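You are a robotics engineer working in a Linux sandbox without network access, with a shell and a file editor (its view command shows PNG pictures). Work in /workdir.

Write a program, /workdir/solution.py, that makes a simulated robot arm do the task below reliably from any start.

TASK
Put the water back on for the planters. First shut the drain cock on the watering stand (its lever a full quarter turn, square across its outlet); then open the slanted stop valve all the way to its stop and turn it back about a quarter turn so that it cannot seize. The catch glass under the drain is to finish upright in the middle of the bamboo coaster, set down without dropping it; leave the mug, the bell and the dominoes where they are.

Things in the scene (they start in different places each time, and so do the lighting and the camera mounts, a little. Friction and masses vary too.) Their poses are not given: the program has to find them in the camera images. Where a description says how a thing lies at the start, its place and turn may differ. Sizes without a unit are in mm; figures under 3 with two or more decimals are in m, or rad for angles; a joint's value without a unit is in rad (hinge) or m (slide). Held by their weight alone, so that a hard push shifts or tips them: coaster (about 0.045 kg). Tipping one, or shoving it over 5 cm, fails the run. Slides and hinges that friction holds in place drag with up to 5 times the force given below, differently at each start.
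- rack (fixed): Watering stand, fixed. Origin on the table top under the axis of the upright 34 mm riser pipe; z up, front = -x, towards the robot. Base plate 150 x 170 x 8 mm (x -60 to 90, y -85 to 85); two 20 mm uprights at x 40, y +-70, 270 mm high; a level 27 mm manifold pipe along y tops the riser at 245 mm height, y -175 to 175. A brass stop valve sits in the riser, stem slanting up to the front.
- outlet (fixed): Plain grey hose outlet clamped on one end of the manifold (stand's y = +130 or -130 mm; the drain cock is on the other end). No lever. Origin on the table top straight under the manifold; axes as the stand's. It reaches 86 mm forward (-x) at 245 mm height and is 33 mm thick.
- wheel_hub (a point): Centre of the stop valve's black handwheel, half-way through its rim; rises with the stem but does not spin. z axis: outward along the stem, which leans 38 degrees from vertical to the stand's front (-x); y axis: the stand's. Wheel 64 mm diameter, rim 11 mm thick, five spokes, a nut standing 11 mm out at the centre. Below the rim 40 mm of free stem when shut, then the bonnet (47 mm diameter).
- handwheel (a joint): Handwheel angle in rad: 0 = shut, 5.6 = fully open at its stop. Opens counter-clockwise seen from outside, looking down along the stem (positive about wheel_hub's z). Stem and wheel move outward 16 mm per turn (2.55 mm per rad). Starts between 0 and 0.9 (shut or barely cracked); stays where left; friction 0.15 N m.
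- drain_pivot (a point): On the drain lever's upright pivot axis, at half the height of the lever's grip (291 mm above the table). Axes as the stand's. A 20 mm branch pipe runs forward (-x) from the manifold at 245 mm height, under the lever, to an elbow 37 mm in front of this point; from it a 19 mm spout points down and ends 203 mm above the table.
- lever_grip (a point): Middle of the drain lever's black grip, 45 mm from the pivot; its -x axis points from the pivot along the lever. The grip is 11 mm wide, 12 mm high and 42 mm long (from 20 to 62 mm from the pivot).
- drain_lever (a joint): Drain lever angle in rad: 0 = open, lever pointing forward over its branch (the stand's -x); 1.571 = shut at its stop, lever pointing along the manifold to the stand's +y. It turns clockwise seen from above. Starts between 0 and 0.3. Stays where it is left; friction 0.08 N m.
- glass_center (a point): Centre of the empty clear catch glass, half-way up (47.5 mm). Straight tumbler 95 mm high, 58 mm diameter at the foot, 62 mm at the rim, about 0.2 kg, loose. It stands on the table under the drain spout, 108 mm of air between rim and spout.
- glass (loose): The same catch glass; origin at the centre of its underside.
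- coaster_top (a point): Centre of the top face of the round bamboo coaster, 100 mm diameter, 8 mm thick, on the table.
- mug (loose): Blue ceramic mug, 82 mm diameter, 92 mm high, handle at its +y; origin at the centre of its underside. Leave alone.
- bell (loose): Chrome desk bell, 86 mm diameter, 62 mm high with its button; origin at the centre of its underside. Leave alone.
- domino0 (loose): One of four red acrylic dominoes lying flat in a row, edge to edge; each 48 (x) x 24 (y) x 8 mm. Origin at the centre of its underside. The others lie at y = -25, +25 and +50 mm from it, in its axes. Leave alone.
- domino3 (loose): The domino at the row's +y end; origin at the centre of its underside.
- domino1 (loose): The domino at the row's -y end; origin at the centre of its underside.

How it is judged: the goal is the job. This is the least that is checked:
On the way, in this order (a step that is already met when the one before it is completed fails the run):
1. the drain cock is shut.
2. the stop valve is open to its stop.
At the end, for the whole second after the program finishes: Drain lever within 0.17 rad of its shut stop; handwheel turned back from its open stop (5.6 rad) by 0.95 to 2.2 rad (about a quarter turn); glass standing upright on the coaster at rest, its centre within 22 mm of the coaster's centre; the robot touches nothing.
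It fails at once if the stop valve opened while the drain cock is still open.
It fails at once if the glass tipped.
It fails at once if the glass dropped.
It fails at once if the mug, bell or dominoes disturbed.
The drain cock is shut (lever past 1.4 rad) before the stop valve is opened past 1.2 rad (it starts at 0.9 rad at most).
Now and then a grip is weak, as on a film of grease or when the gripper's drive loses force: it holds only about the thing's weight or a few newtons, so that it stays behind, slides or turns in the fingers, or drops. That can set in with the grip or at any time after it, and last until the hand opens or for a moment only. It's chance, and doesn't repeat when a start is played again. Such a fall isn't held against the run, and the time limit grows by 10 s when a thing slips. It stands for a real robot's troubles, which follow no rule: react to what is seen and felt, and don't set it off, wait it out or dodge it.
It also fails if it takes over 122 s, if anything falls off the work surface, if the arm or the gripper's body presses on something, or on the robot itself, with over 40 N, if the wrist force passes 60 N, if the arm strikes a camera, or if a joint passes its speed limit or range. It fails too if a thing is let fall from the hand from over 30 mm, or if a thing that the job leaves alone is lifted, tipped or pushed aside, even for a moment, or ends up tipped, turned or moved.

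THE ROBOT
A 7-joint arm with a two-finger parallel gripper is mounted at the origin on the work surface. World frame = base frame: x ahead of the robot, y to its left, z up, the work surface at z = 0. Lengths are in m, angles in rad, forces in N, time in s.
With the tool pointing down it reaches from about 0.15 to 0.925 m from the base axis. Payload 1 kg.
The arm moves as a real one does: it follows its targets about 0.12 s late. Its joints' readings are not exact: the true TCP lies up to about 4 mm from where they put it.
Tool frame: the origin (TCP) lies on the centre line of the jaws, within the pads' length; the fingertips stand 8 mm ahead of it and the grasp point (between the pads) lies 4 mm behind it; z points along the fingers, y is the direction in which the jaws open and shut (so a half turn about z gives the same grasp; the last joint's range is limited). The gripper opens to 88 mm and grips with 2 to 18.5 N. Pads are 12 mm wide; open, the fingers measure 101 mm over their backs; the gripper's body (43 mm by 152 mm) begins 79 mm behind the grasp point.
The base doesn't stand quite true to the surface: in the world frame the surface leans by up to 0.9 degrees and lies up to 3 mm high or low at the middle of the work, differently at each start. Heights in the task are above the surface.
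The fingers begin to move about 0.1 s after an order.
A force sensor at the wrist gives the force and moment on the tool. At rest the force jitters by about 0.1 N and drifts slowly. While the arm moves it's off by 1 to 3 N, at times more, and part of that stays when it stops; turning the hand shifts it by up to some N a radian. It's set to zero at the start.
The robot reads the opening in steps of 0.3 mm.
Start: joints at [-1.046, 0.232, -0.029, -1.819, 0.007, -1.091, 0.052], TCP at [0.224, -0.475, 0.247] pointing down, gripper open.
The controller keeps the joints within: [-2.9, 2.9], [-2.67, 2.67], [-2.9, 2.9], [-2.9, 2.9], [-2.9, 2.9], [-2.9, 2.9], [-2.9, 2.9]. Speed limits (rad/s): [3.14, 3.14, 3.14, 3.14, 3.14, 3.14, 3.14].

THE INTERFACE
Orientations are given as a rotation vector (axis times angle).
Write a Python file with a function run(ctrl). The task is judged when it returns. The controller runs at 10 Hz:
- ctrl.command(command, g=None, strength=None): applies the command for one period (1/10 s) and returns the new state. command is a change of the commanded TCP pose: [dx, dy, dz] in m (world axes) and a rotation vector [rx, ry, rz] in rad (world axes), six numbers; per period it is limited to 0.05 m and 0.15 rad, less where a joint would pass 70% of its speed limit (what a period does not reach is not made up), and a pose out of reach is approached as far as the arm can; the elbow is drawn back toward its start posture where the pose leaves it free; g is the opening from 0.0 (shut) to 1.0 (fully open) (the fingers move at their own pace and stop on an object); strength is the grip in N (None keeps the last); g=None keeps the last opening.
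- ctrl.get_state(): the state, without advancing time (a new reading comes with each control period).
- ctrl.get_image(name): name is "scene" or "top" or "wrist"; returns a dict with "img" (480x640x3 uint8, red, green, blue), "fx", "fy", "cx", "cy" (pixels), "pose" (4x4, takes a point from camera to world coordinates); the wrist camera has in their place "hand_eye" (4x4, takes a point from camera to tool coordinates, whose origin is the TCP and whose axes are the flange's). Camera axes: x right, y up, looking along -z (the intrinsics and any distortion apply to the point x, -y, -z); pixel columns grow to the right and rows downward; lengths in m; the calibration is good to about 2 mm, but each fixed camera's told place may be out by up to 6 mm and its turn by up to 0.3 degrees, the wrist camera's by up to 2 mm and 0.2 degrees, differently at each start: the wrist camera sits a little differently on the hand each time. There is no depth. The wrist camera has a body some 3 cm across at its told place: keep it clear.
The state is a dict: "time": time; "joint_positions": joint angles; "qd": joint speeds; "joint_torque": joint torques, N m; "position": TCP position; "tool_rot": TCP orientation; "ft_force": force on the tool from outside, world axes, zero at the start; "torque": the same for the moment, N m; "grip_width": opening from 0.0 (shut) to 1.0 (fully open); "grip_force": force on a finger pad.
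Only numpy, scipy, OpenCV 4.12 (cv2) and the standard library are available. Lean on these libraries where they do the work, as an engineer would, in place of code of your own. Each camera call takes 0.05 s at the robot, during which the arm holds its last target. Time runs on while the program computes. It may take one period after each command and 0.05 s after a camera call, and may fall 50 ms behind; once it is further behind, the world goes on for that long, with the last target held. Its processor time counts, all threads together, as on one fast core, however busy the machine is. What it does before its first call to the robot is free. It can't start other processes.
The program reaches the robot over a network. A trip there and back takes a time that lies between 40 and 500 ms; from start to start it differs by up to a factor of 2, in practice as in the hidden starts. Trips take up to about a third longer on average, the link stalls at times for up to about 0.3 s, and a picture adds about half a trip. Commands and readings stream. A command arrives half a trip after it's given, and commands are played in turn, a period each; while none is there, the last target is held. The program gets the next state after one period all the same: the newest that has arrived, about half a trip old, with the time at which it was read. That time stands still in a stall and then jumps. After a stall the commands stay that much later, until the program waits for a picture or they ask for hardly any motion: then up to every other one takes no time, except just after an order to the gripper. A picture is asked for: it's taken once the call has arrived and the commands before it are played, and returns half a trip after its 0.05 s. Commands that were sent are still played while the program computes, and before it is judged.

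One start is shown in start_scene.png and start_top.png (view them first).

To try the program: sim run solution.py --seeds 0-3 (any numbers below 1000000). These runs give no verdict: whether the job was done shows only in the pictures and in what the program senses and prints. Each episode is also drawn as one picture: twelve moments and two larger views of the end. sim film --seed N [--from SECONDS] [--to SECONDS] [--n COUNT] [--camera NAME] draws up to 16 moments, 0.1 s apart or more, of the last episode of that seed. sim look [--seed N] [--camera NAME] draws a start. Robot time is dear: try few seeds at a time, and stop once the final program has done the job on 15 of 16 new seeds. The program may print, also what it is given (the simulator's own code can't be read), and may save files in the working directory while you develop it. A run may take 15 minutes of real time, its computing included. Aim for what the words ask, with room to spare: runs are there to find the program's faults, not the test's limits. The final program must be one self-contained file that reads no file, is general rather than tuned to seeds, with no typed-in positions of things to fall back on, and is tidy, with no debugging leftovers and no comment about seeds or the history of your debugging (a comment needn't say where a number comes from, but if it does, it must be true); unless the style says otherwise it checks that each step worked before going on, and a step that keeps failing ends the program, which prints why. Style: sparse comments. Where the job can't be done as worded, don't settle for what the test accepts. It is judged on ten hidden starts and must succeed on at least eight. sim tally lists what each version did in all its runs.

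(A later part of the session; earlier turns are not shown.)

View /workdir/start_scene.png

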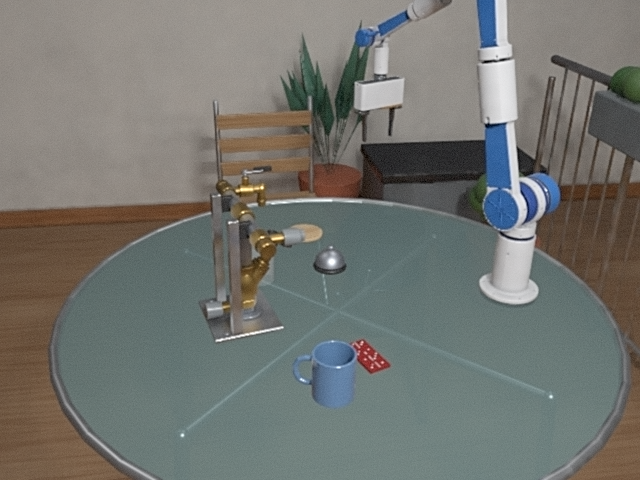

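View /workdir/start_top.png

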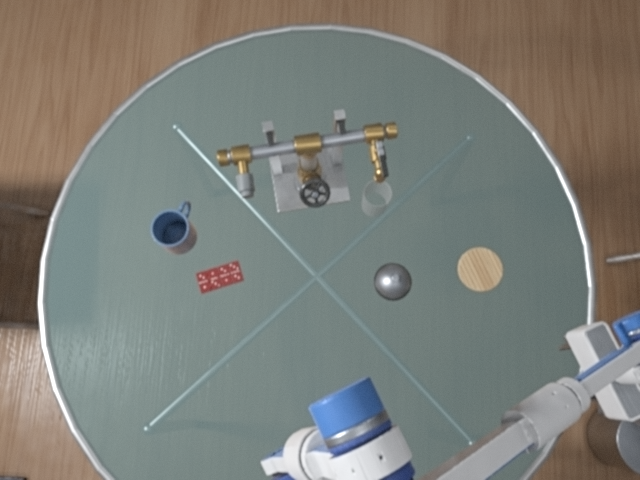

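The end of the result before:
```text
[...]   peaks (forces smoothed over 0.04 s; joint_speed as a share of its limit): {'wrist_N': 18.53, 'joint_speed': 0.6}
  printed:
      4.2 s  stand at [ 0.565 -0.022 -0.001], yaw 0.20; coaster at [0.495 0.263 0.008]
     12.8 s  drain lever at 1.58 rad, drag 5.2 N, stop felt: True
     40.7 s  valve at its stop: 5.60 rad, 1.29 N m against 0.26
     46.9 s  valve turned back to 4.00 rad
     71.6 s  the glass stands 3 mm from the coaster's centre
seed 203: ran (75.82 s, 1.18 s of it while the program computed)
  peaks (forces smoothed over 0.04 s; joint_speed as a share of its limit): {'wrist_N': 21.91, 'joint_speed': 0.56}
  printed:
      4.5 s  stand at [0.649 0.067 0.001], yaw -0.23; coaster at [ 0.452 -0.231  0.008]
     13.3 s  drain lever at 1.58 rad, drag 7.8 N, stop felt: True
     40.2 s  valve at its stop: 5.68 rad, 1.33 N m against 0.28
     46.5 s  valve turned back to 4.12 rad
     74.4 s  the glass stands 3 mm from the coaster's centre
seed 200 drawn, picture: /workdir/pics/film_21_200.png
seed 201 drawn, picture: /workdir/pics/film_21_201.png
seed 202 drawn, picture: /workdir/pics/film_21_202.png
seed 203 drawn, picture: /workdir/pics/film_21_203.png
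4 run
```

```bash
cd /workdir; cat > dev/cmp.py <<'E'
import sys,subprocess,glob,cv2,numpy as np,os
rows=[]
for s in sys.argv[1:]:
    f=max(glob.glob(f'pics/film_*_{s}.png'),key=os.path.getmtime);end=cv2.imread(f)[675:]
    p=subprocess.run(['sim','look','--seed',s,'--camera','top'],capture_output=True,text=True).stdout.split()[-1]
    a=cv2.resize(cv2.imread(p),(600,450),interpolation=cv2.INTER_AREA);b=end[:,600:]
    d=np.clip(cv2.GaussianBlur(cv2.absdiff(a,b),(0,0),.7)*4.,0,255).astype('u1');cv2.putText(d,s,(70,70),0,1,(0,255,255),2)
    rows.append(np.hstack([end[40:400,60:540],b[40:400,40:580],d[40:400,40:580]]))
cv2.imwrite('t.png',np.vstack(rows))
E
python3 dev/cmp.py 200 201 202 203; sim run solution.py --seeds 204-207
```

View /workdir/t.png

```text
seed 204: ran (77.16 s, 0.9 s of it while the program computed)
  peaks (forces smoothed over 0.04 s; joint_speed as a share of its limit): {'wrist_N': 22.71, 'joint_speed': 0.59}
  printed:
      4.8 s  stand at [0.595 0.126 0.002], yaw -0.28; coaster at [ 0.412 -0.263  0.009]
     14.1 s  drain lever at 1.59 rad, drag 6.9 N, stop felt: True
     41.5 s  valve at its stop: 5.67 rad, 1.29 N m against 0.31
     48.0 s  valve turned back to 4.07 rad
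     75.7 s  the glass stands 2 mm from the coaster's centre
seed 205: ran (69.2 s, 1.0 s of it while the program computed)
  peaks (forces smoothed over 0.04 s; joint_speed as a share of its limit): {'wrist_N': 17.57, 'joint_speed': 0.6}
  printed:
      3.9 s  stand at [ 0.631 -0.032  0.002], yaw 0.15; coaster at [ 0.447 -0.338  0.012]
     12.9 s  drain lever at 1.57 rad, drag 6.2 N, stop felt: True
     40.2 s  valve at its stop: 5.61 rad, 1.34 N m against 0.24
     46.0 s  valve turned back to 4.02 rad
     67.8 s  the glass stands 1 mm from the coaster's centre
seed 206: ran (76.0 s, 1.27 s of it while the program computed)
  peaks (forces smoothed over 0.04 s; joint_speed as a share of its limit): {'wrist_N': 14.09, 'joint_speed': 0.64}
  printed:
      4.3 s  stand at [0.685 0.054 0.001], yaw 0.22; coaster at [ 0.341 -0.325  0.008]
     12.2 s  drain lever at 1.57 rad, drag 3.2 N, stop felt: True
     37.2 s  valve at its stop: 5.58 rad, 1.42 N m against 0.28
     42.9 s  valve turned back to 3.99 rad
     74.6 s  the glass stands 3 mm from the coaster's centre
seed 207: ran (64.89 s, 1.08 s of it while the program computed)
  peaks (forces smoothed over 0.04 s; joint_speed as a share of its limit): {'wrist_N': 20.89, 'joint_speed': 0.54}
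  printed:
      3.5 s  stand at [ 0.54  -0.044  0.004], yaw 0.03; coaster at [ 0.404 -0.343  0.011]
     11.7 s  drain lever at 1.58 rad, drag 3.5 N, stop felt: True
     37.4 s  valve at its stop: 5.66 rad, 1.33 N m against 0.37
     43.3 s  valve turned back to 4.06 rad
     63.5 s  the glass stands 2 mm from the coaster's centre
seed 204 drawn, picture: /workdir/pics/film_25_204.png
seed 205 drawn, picture: /workdir/pics/film_25_205.png
seed 206 drawn, picture: /workdir/pics/film_25_206.png
seed 207 drawn, picture: /workdir/pics/film_25_207.png
4 run
```

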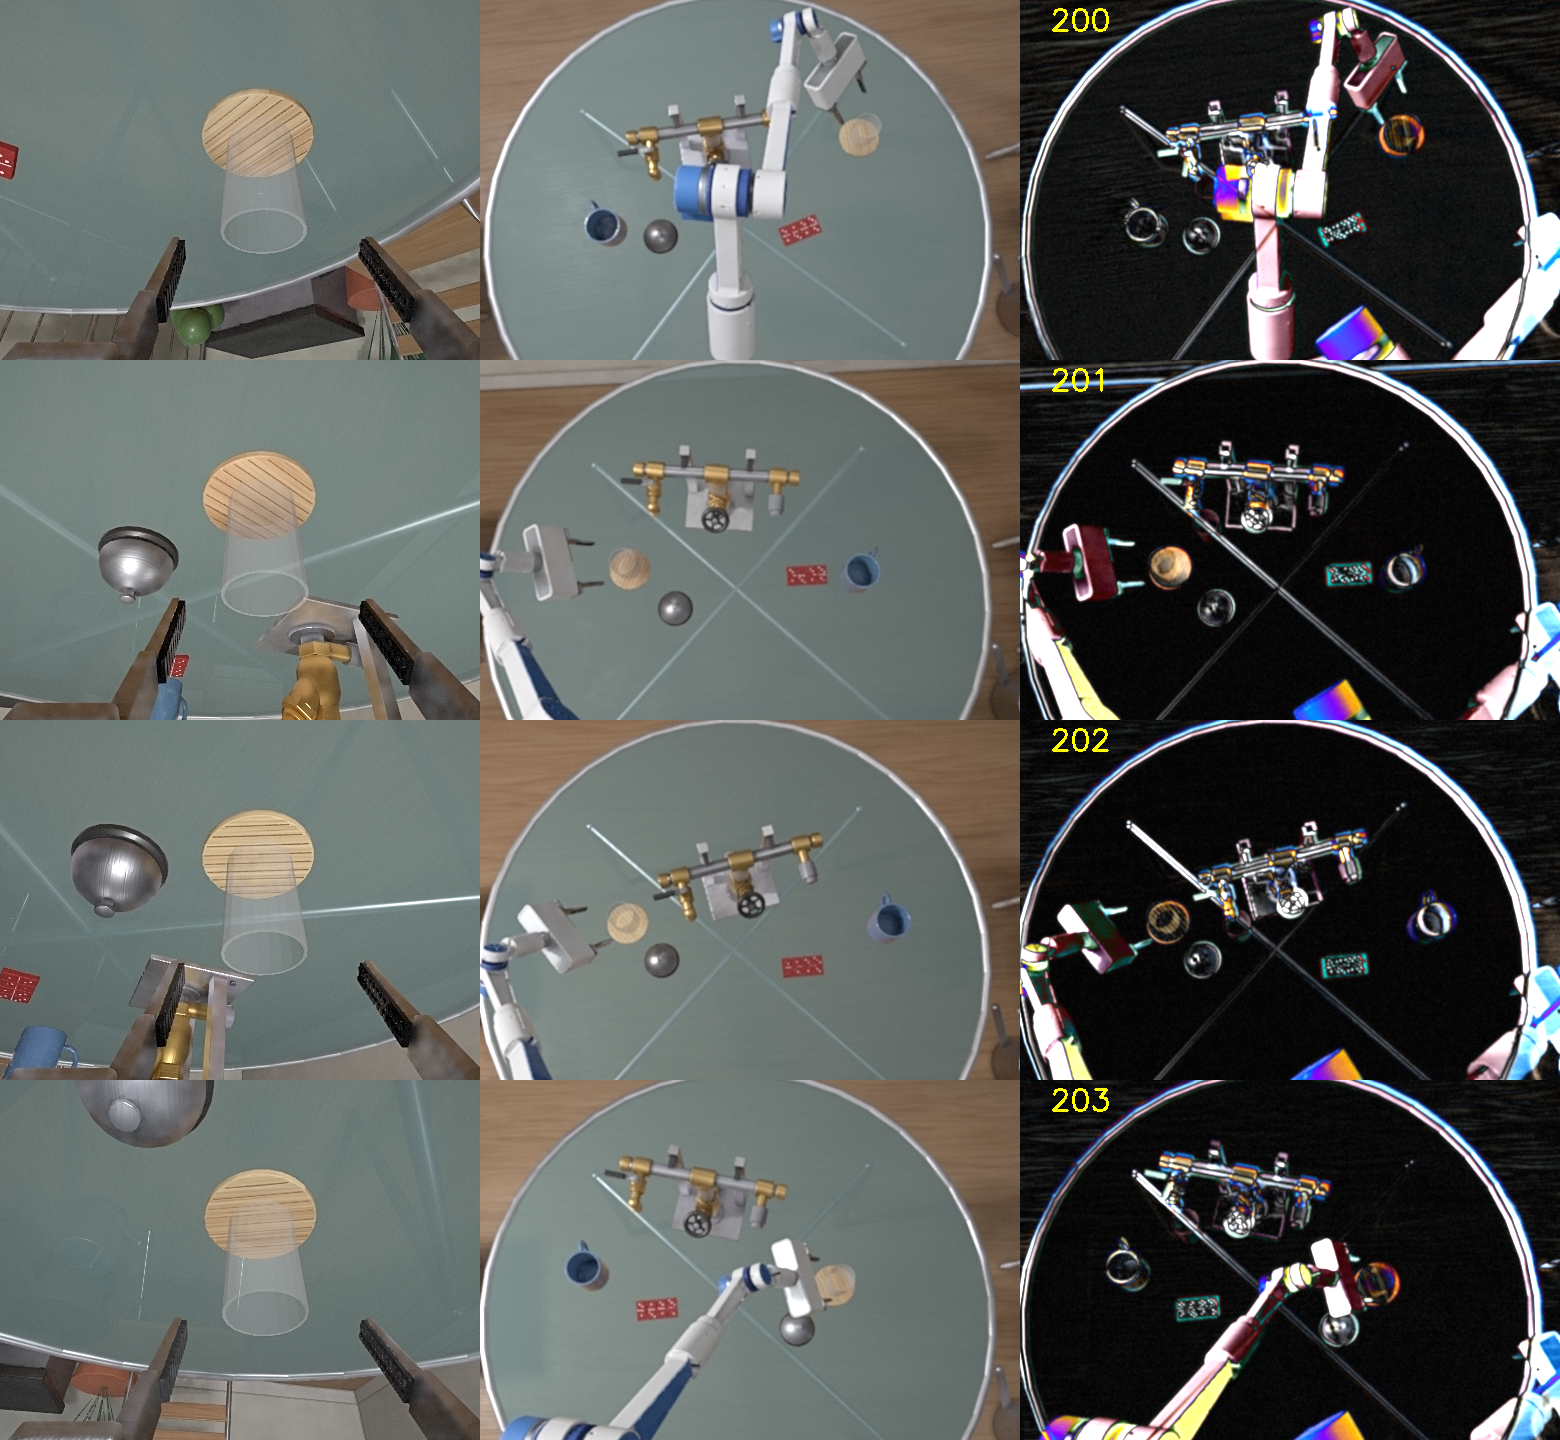

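```bash
cd /workdir; python3 - <<'E'
s=open('dev/cmp.py').read()
s=s.replace("    d=np.clip","""    sift=cv2.SIFT_create(contrastThreshold=.015);(ka,da),(kb,db)=[sift.detectAndCompute(cv2.cvtColor(i,6),None) for i in(a,b)]
    m=[x for x,y in cv2.BFMatcher().knnMatch(da,db,2) if x.distance<.7*y.distance]
    M,_=cv2.estimateAffinePartial2D(np.float32([ka[x.queryIdx].pt for x in m]),np.float32([kb[x.trainIdx].pt for x in m]),ransacReprojThreshold=.7);print(s,M.round(3).tolist());a=cv2.warpAffine(a,M,(600,450))
    d=np.clip""")
open('dev/cmp.py','w').write(s)
E
python3 dev/cmp.py 200 201 202 203; cp t.png a.png; python3 dev/cmp.py 204 205 206 207; python3 -c "
import cv2,numpy as np
cv2.imwrite('t.png',np.hstack([cv2.imread('a.png')[:,1020:],cv2.imread('t.png')]))"; sim run solution.py --seeds 208-211
```

View /workdir/t.png

```text
200 [[0.982, -0.0, 2.464], [0.0, 0.982, 6.254]]
201 [[0.983, 0.001, 1.838], [-0.001, 0.983, 6.497]]
202 [[0.984, 0.0, 2.065], [-0.0, 0.984, 6.047]]
203 [[0.983, 0.001, 2.068], [-0.001, 0.983, 6.205]]
204 [[0.983, -0.0, 2.285], [0.0, 0.983, 5.972]]
205 [[0.984, 0.0, 2.052], [-0.0, 0.984, 5.957]]
206 [[0.983, 0.0, 2.113], [-0.0, 0.983, 6.128]]
207 [[0.984, 0.001, 1.951], [-0.001, 0.984, 6.149]]
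seed 208: ran (81.46 s, 1.32 s of it while the program computed)
  peaks (forces smoothed over 0.04 s; joint_speed as a share of its limit): {'wrist_N': 21.61, 'joint_speed': 0.57}
  printed:
      4.0 s  stand at [0.693 0.096 0.003], yaw 0.16; coaster at [ 0.471 -0.371  0.01 ]
     13.2 s  drain lever at 1.57 rad, drag 8.4 N, stop felt: True
     38.9 s  valve at its stop: 5.61 rad, 1.37 N m against 0.26
     44.9 s  valve turned back to 4.00 rad
     56.5 s  the glass slipped in the fingers
     80.0 s  the glass stands 2 mm from the coaster's centre
seed 209: ran (73.5 s, 1.01 s of it while the program computed)
  peaks (forces smoothed over 0.04 s; joint_speed as a share of its limit): {'wrist_N': 25.43, 'joint_speed': 0.56}
  printed:
      4.3 s  stand at [0.606 0.064 0.002], yaw 0.00; coaster at [ 0.466 -0.369  0.01 ]
     13.5 s  drain lever at 1.59 rad, drag 9.6 N, stop felt: True
     41.0 s  valve at its stop: 5.60 rad, 1.30 N m against 0.26
     47.5 s  valve turned back to 4.06 rad
     72.1 s  the glass stands 2 mm from the coaster's centre
seed 210: ran (78.53 s, 1.17 s of it while the program computed)
  peaks (forces smoothed over 0.04 s; joint_speed as a share of its limit): {'wrist_N': 18.99, 'joint_speed': 0.56}
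  printed:
      4.0 s  stand at [ 0.579  0.042 -0.001], yaw 0.02; coaster at [ 0.563 -0.229  0.007]
     12.5 s  drain lever at 1.57 rad, drag 7.7 N, stop felt: True
     38.7 s  valve at its stop: 5.64 rad, 1.16 N m against 0.27
     44.3 s  valve turned back to 4.09 rad
     77.2 s  the glass stands 1 mm from the coaster's centre
seed 211: ran (84.18 s, 0.92 s of it while the program computed)
  peaks (forces smoothed over 0.04 s; joint_speed as a share of its limit): {'wrist_N': 24.2, 'joint_speed': 0.56}
  printed:
      4.0 s  stand at [ 0.612 -0.137  0.   ], yaw -0.17; coaster at [0.453 0.366 0.009]
     13.8 s  drain lever at 1.58 rad, drag 8.2 N, stop felt: True
     41.3 s  valve at its stop: 5.64 rad, 1.34 N m against 0.32
     47.9 s  valve turned back to 4.04 rad
     82.7 s  the glass stands 5 mm from the coaster's centre
seed 208 drawn, picture: /workdir/pics/film_29_208.png
seed 209 drawn, picture: /workdir/pics/film_29_209.png
seed 210 drawn, picture: /workdir/pics/film_29_210.png
seed 211 drawn, picture: /workdir/pics/film_29_211.png
4 run
```

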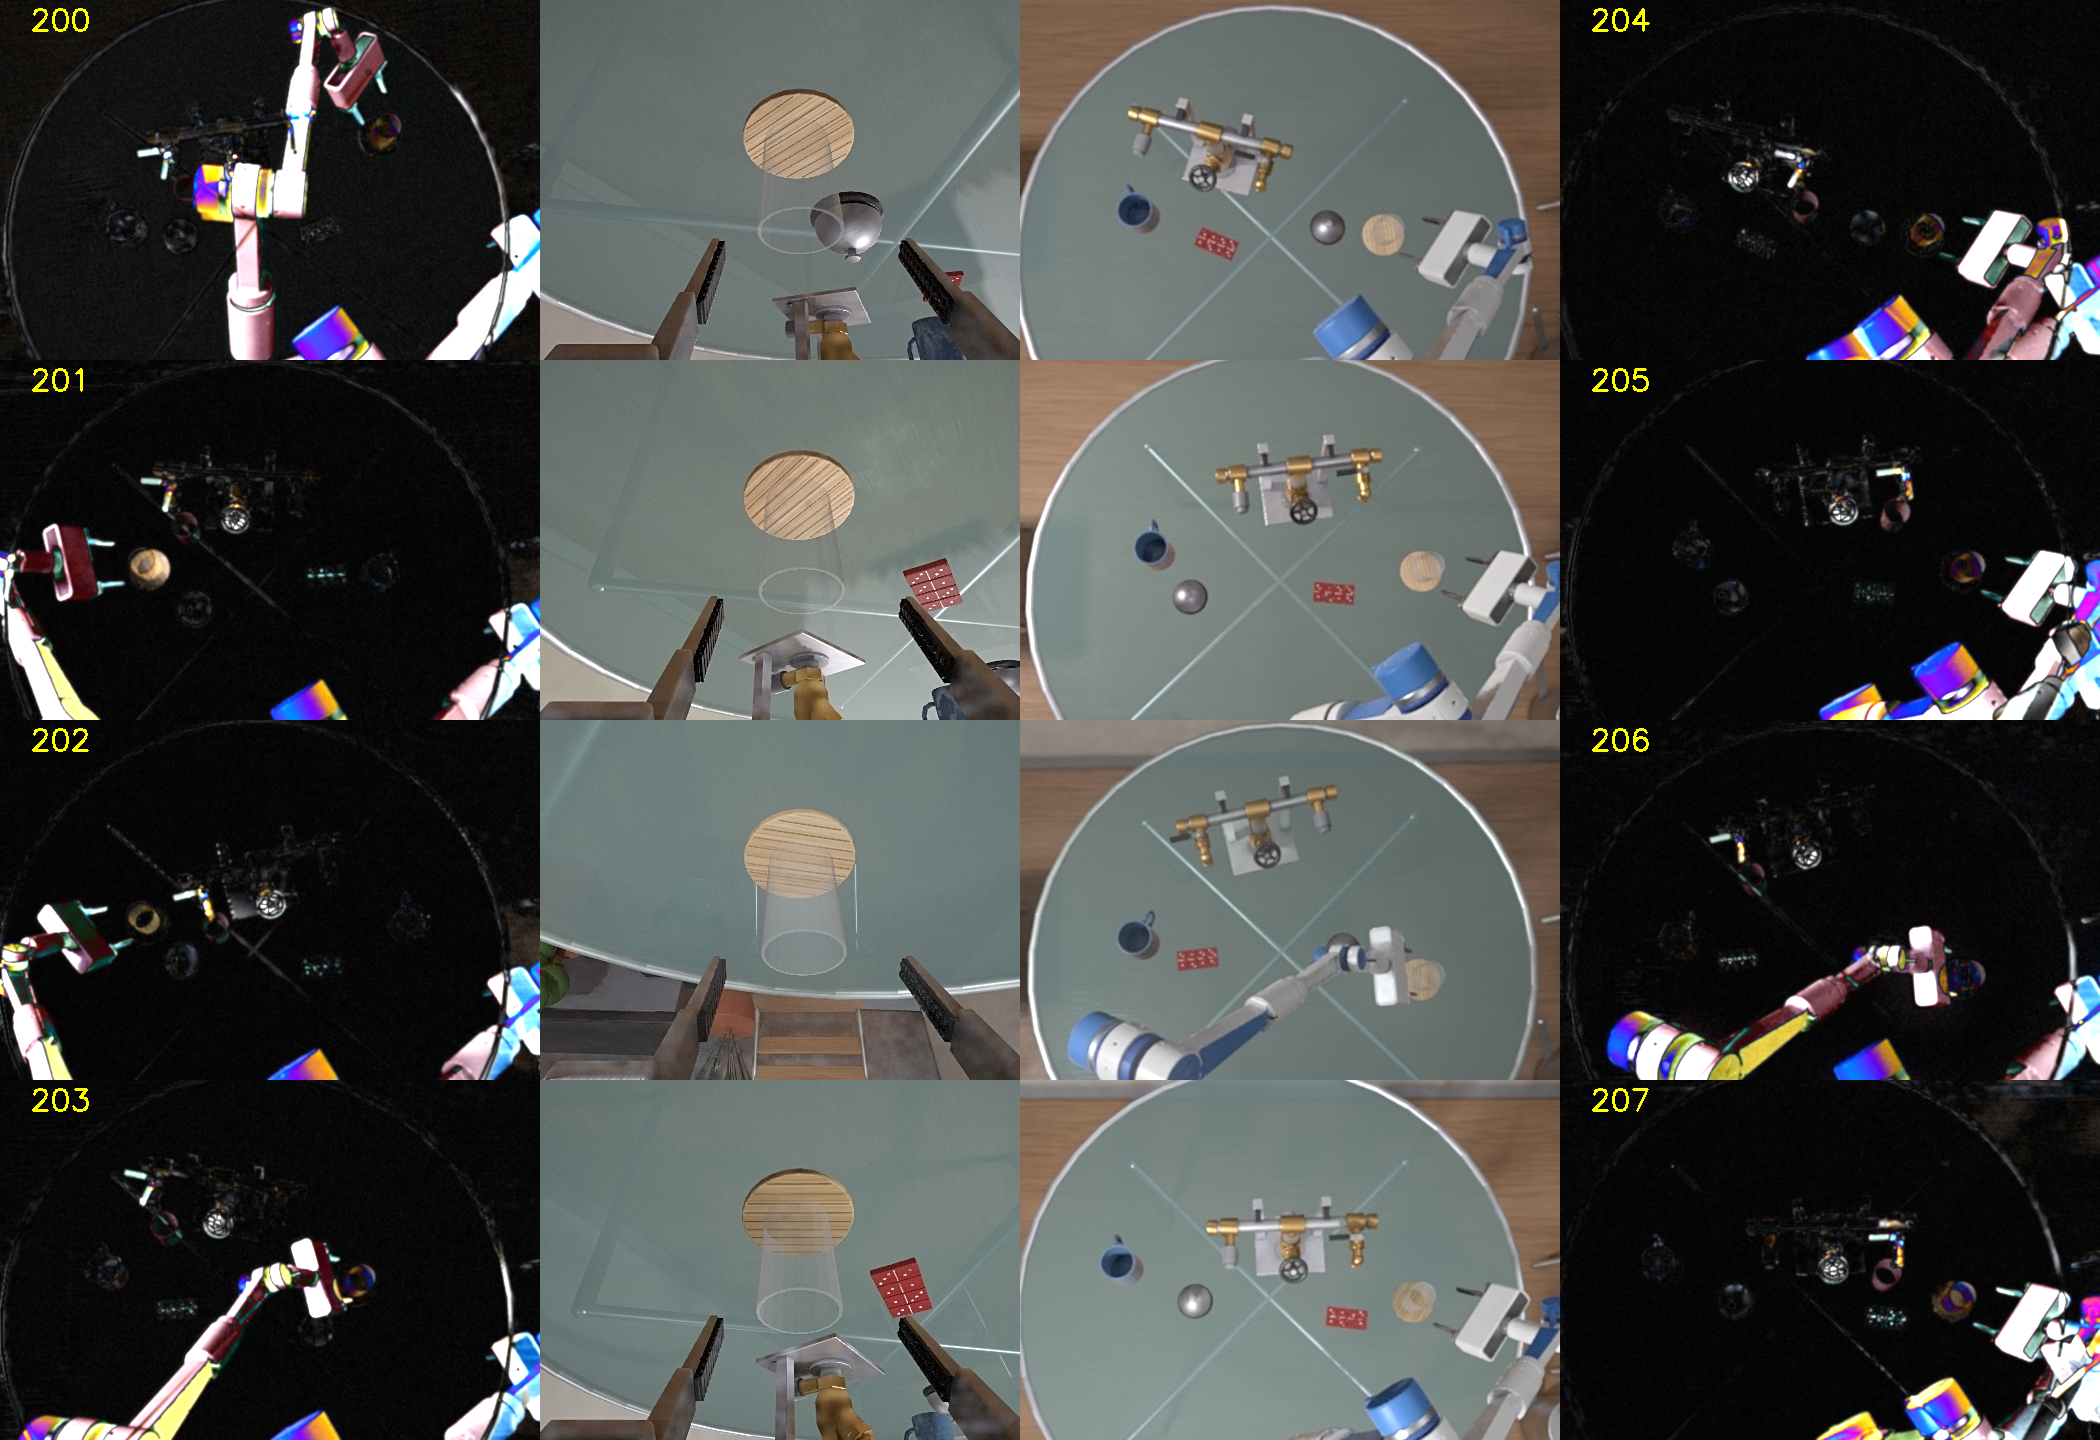

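```bash
cd /workdir; sim film --seed 208 --from 53 --to 66 --n 12 --camera wrist | tee /tmp/f; cp $(grep -o '/workdir/pics/.*png' /tmp/f) s.png; mv $(grep -o '/workdir/pics/.*png' /tmp/f) /tmp/; ls pics | grep 208; python3 dev/cmp.py 208 209 210 211 >/dev/null; cp t.png a.png; sim run solution.py --seeds 212-215; python3 dev/cmp.py 212 213 214 215 > /dev/null
```

View /workdir/s.png

View /workdir/a.png

View /workdir/t.png

```text
picture: /workdir/pics/part_0_208.png
film_29_208.png
seed 212: ran (72.96 s, 1.62 s of it while the program computed)
  peaks (forces smoothed over 0.04 s; joint_speed as a share of its limit): {'wrist_N': 20.45, 'joint_speed': 0.65}
  printed:
      4.4 s  stand at [ 0.54  -0.046  0.004], yaw 0.44; coaster at [ 0.574 -0.349  0.014]
     14.0 s  drain lever at 1.60 rad, drag 8.2 N, stop felt: True
     42.6 s  valve at its stop: 5.66 rad, 1.22 N m against 0.23
     49.3 s  valve turned back to 4.07 rad
     71.4 s  the glass stands 2 mm from the coaster's centre
seed 213: ran (74.29 s, 1.05 s of it while the program computed)
  peaks (forces smoothed over 0.04 s; joint_speed as a share of its limit): {'wrist_N': 21.78, 'joint_speed': 0.6}
  printed:
      3.9 s  stand at [0.666 0.011 0.003], yaw -0.10; coaster at [0.428 0.341 0.012]
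     12.8 s  drain lever at 1.57 rad, drag 8.9 N, stop felt: True
     38.7 s  valve at its stop: 5.58 rad, 1.28 N m against 0.31
     44.8 s  valve turned back to 4.00 rad
     72.9 s  the glass stands 2 mm from the coaster's centre
seed 214: ran (13.9 s, 0.44 s of it while the program computed)
  peaks (forces smoothed over 0.04 s; joint_speed as a share of its limit): {'wrist_N': 18.43, 'joint_speed': 0.27}
  printed:
      4.3 s  stand at [0.536 0.099 0.002], yaw 0.29; coaster at [ 0.508 -0.281  0.008]
     12.5 s  giving up: the drain lever cannot be made out
seed 215: ran (71.78 s, 1.4 s of it while the program computed)
  peaks (forces smoothed over 0.04 s; joint_speed as a share of its limit): {'wrist_N': 16.03, 'joint_speed': 0.62}
  printed:
      3.4 s  stand at [ 0.573 -0.12  -0.   ], yaw -0.04; coaster at [ 0.387 -0.34   0.011]
     11.4 s  drain lever at 1.57 rad, drag 3.7 N, stop felt: True
     37.7 s  valve at its stop: 5.61 rad, 1.44 N m against 0.32
     43.8 s  valve turned back to 4.02 rad
     70.4 s  the glass stands 2 mm from the coaster's centre
seed 212 drawn, picture: /workdir/pics/film_33_212.png
seed 213 drawn, picture: /workdir/pics/film_33_213.png
seed 214 drawn, picture: /workdir/pics/film_33_214.png
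seed 215 drawn, picture: /workdir/pics/film_33_215.png
4 run
```

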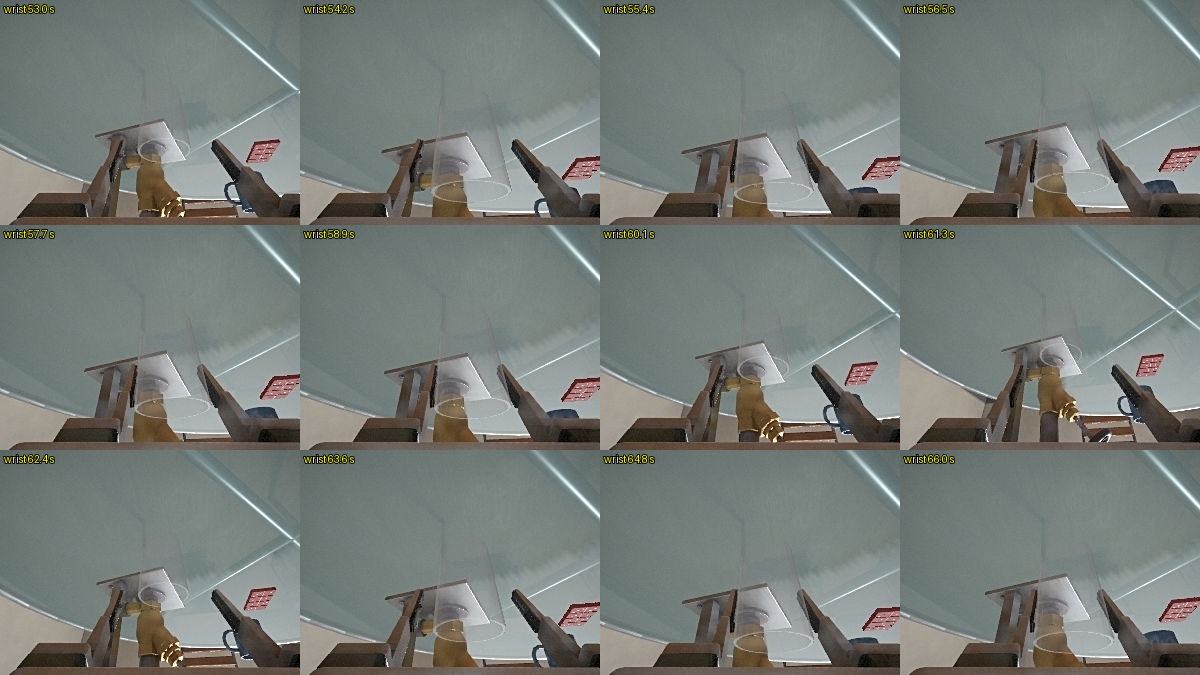

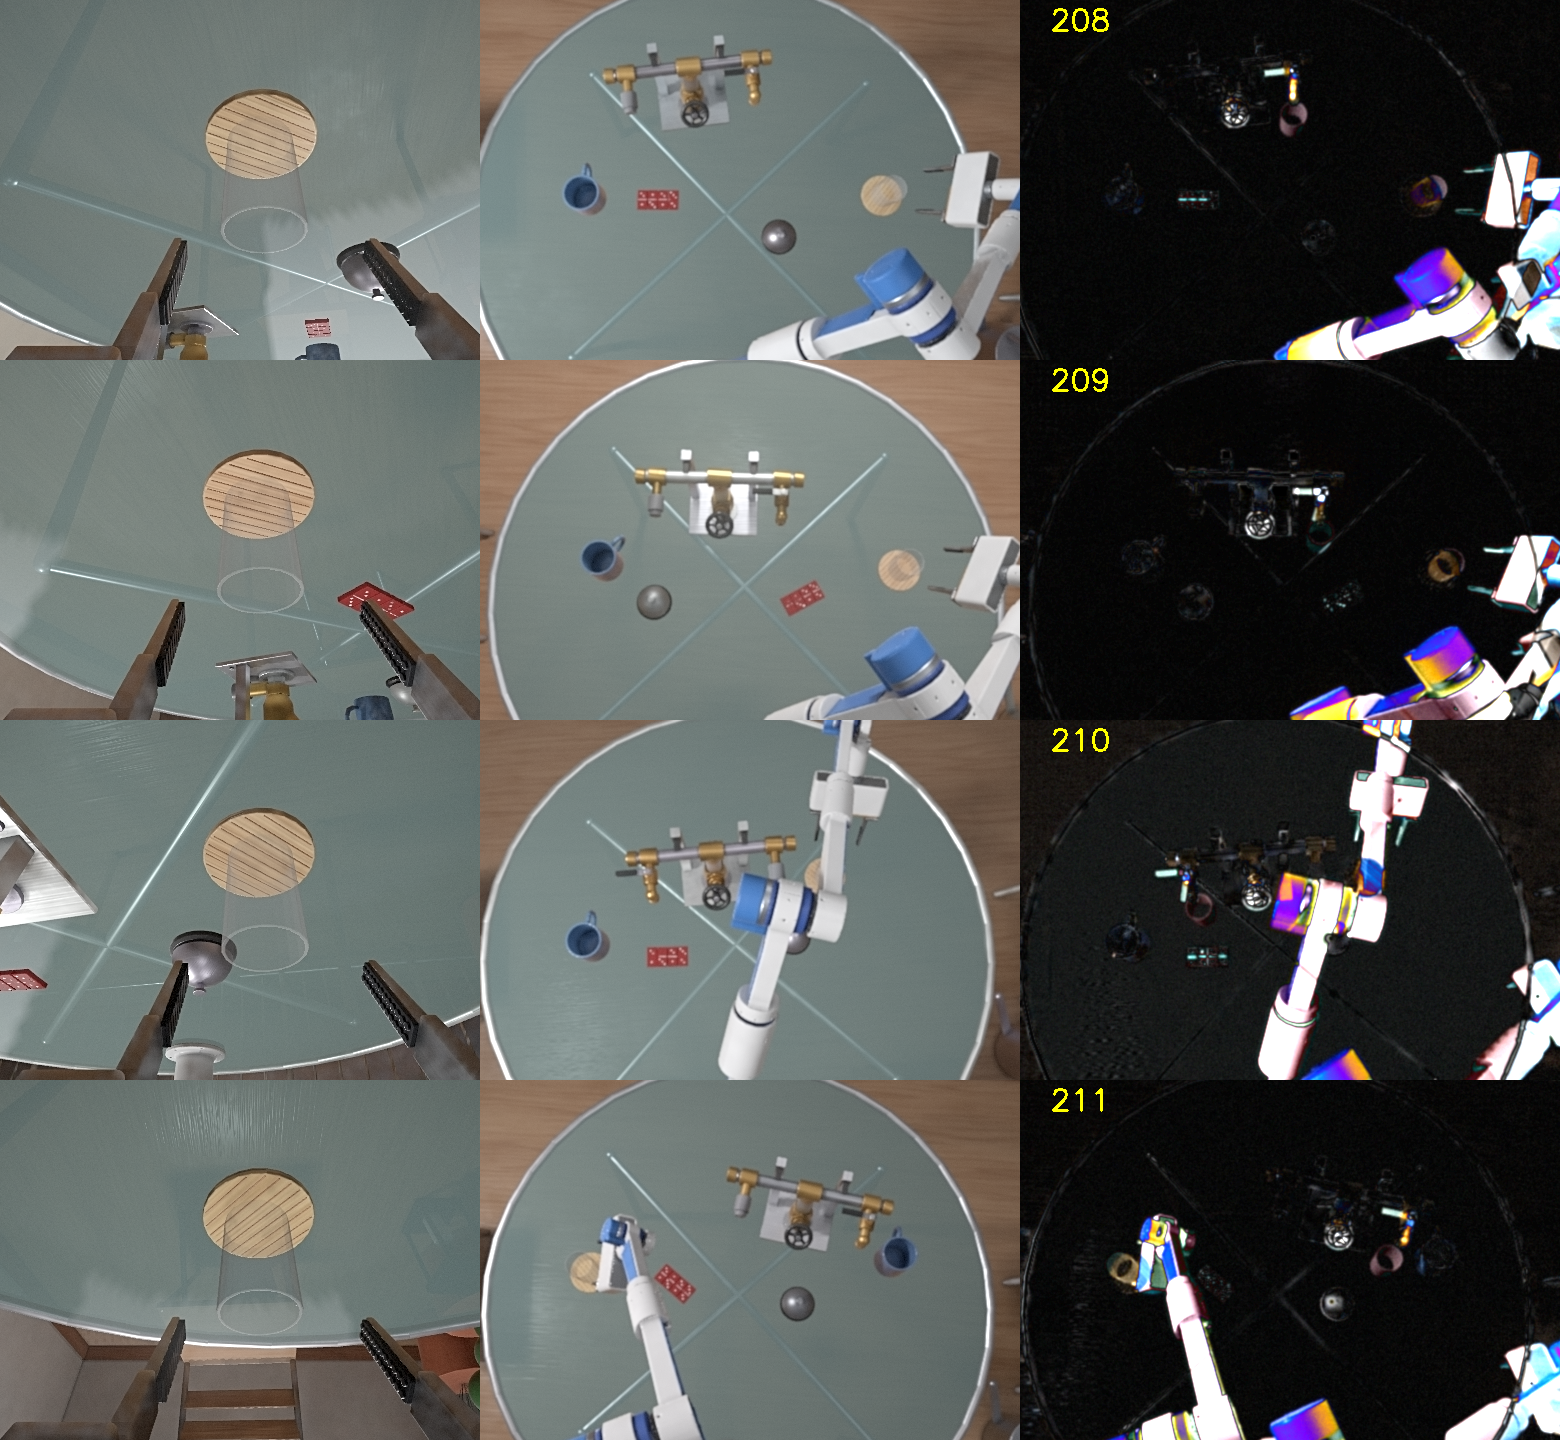

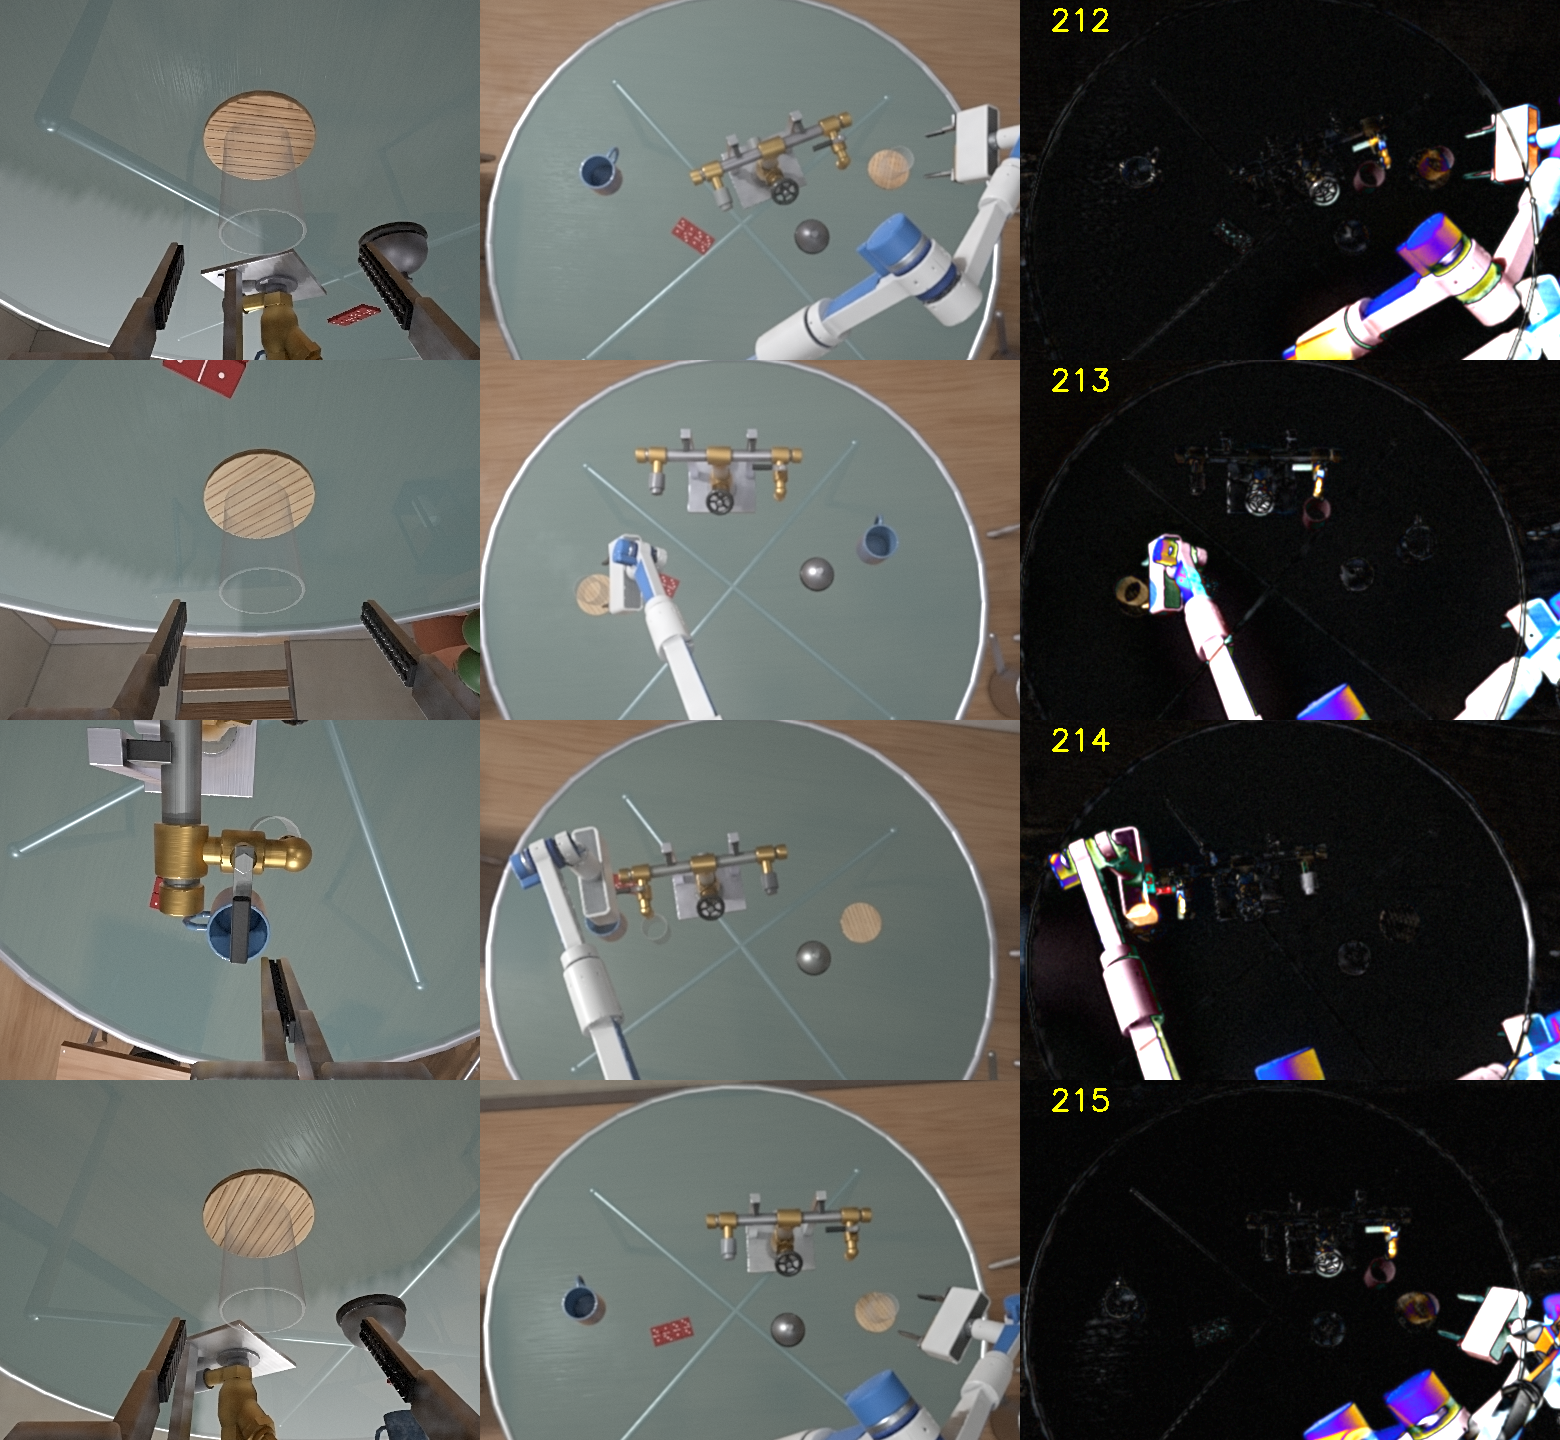

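```bash
cd /workdir; sim tally; grep -n "print(\|open(\|seed\|pickle" solution.py; cat src/a_base.py src/b_plan.py src/c_task.py | cmp - solution.py && echo same; rm -f t.png s.png a.png; ls
```

```text
version 1, dev/probe1.py: 1 runs, on seeds 0; peak wrist force 1 N, highest fall 0 mm, largest shift of a thing to be left alone 0 mm
version 2, dev/x.py: 1 runs, on seeds 0; peak wrist force 18 N, highest fall 0 mm, largest shift of a thing to be left alone 0 mm
version 3, dev/x.py: 1 runs, on seeds 0; peak wrist force 15 N, highest fall 0 mm, largest shift of a thing to be left alone 0 mm
version 4, dev/x.py: 4 runs, on seeds 1-4; peak wrist force 17 N, highest fall 0 mm, largest shift of a thing to be left alone 0 mm
version 5, dev/ia.py: 1 runs, on seeds 5; peak wrist force 18 N, highest fall 7 mm, largest shift of a thing to be left alone 0 mm
version 6, dev/ib.py: 1 runs, on seeds 8; peak wrist force 25 N, highest fall 8 mm, largest shift of a thing to be left alone 0 mm
version 7, dev/ia.py: 1 runs, on seeds 3; peak wrist force 11 N, highest fall 4 mm, largest shift of a thing to be left alone 0 mm
version 8, solution.py: 4 runs, on seeds 100-103; peak wrist force 23 N, highest fall 0 mm, largest shift of a thing to be left alone 0 mm
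version 9, dev/x.py: 2 runs, on seeds 102-103; peak wrist force 23 N, highest fall 0 mm, largest shift of a thing to be left alone 0 mm
version 10, dev/y.py: 1 runs, on seeds 102; peak wrist force 18 N, highest fall 0 mm, largest shift of a thing to be left alone 0 mm
version 11, solution.py as it stands: 16 runs, on seeds 200-215; peak wrist force 25 N, highest fall 0 mm, largest shift of a thing to be left alone 0 mm
370:    def open(self):
692:    print(f"{arm.state['time']:5.1f} s  {text}")
800:            self.arm.open()
1000:        arm.open()
1011:            arm.open()
1031:                arm.open()
same
data
dev
pics
solution.py
src
start_scene.png
start_top.png
```

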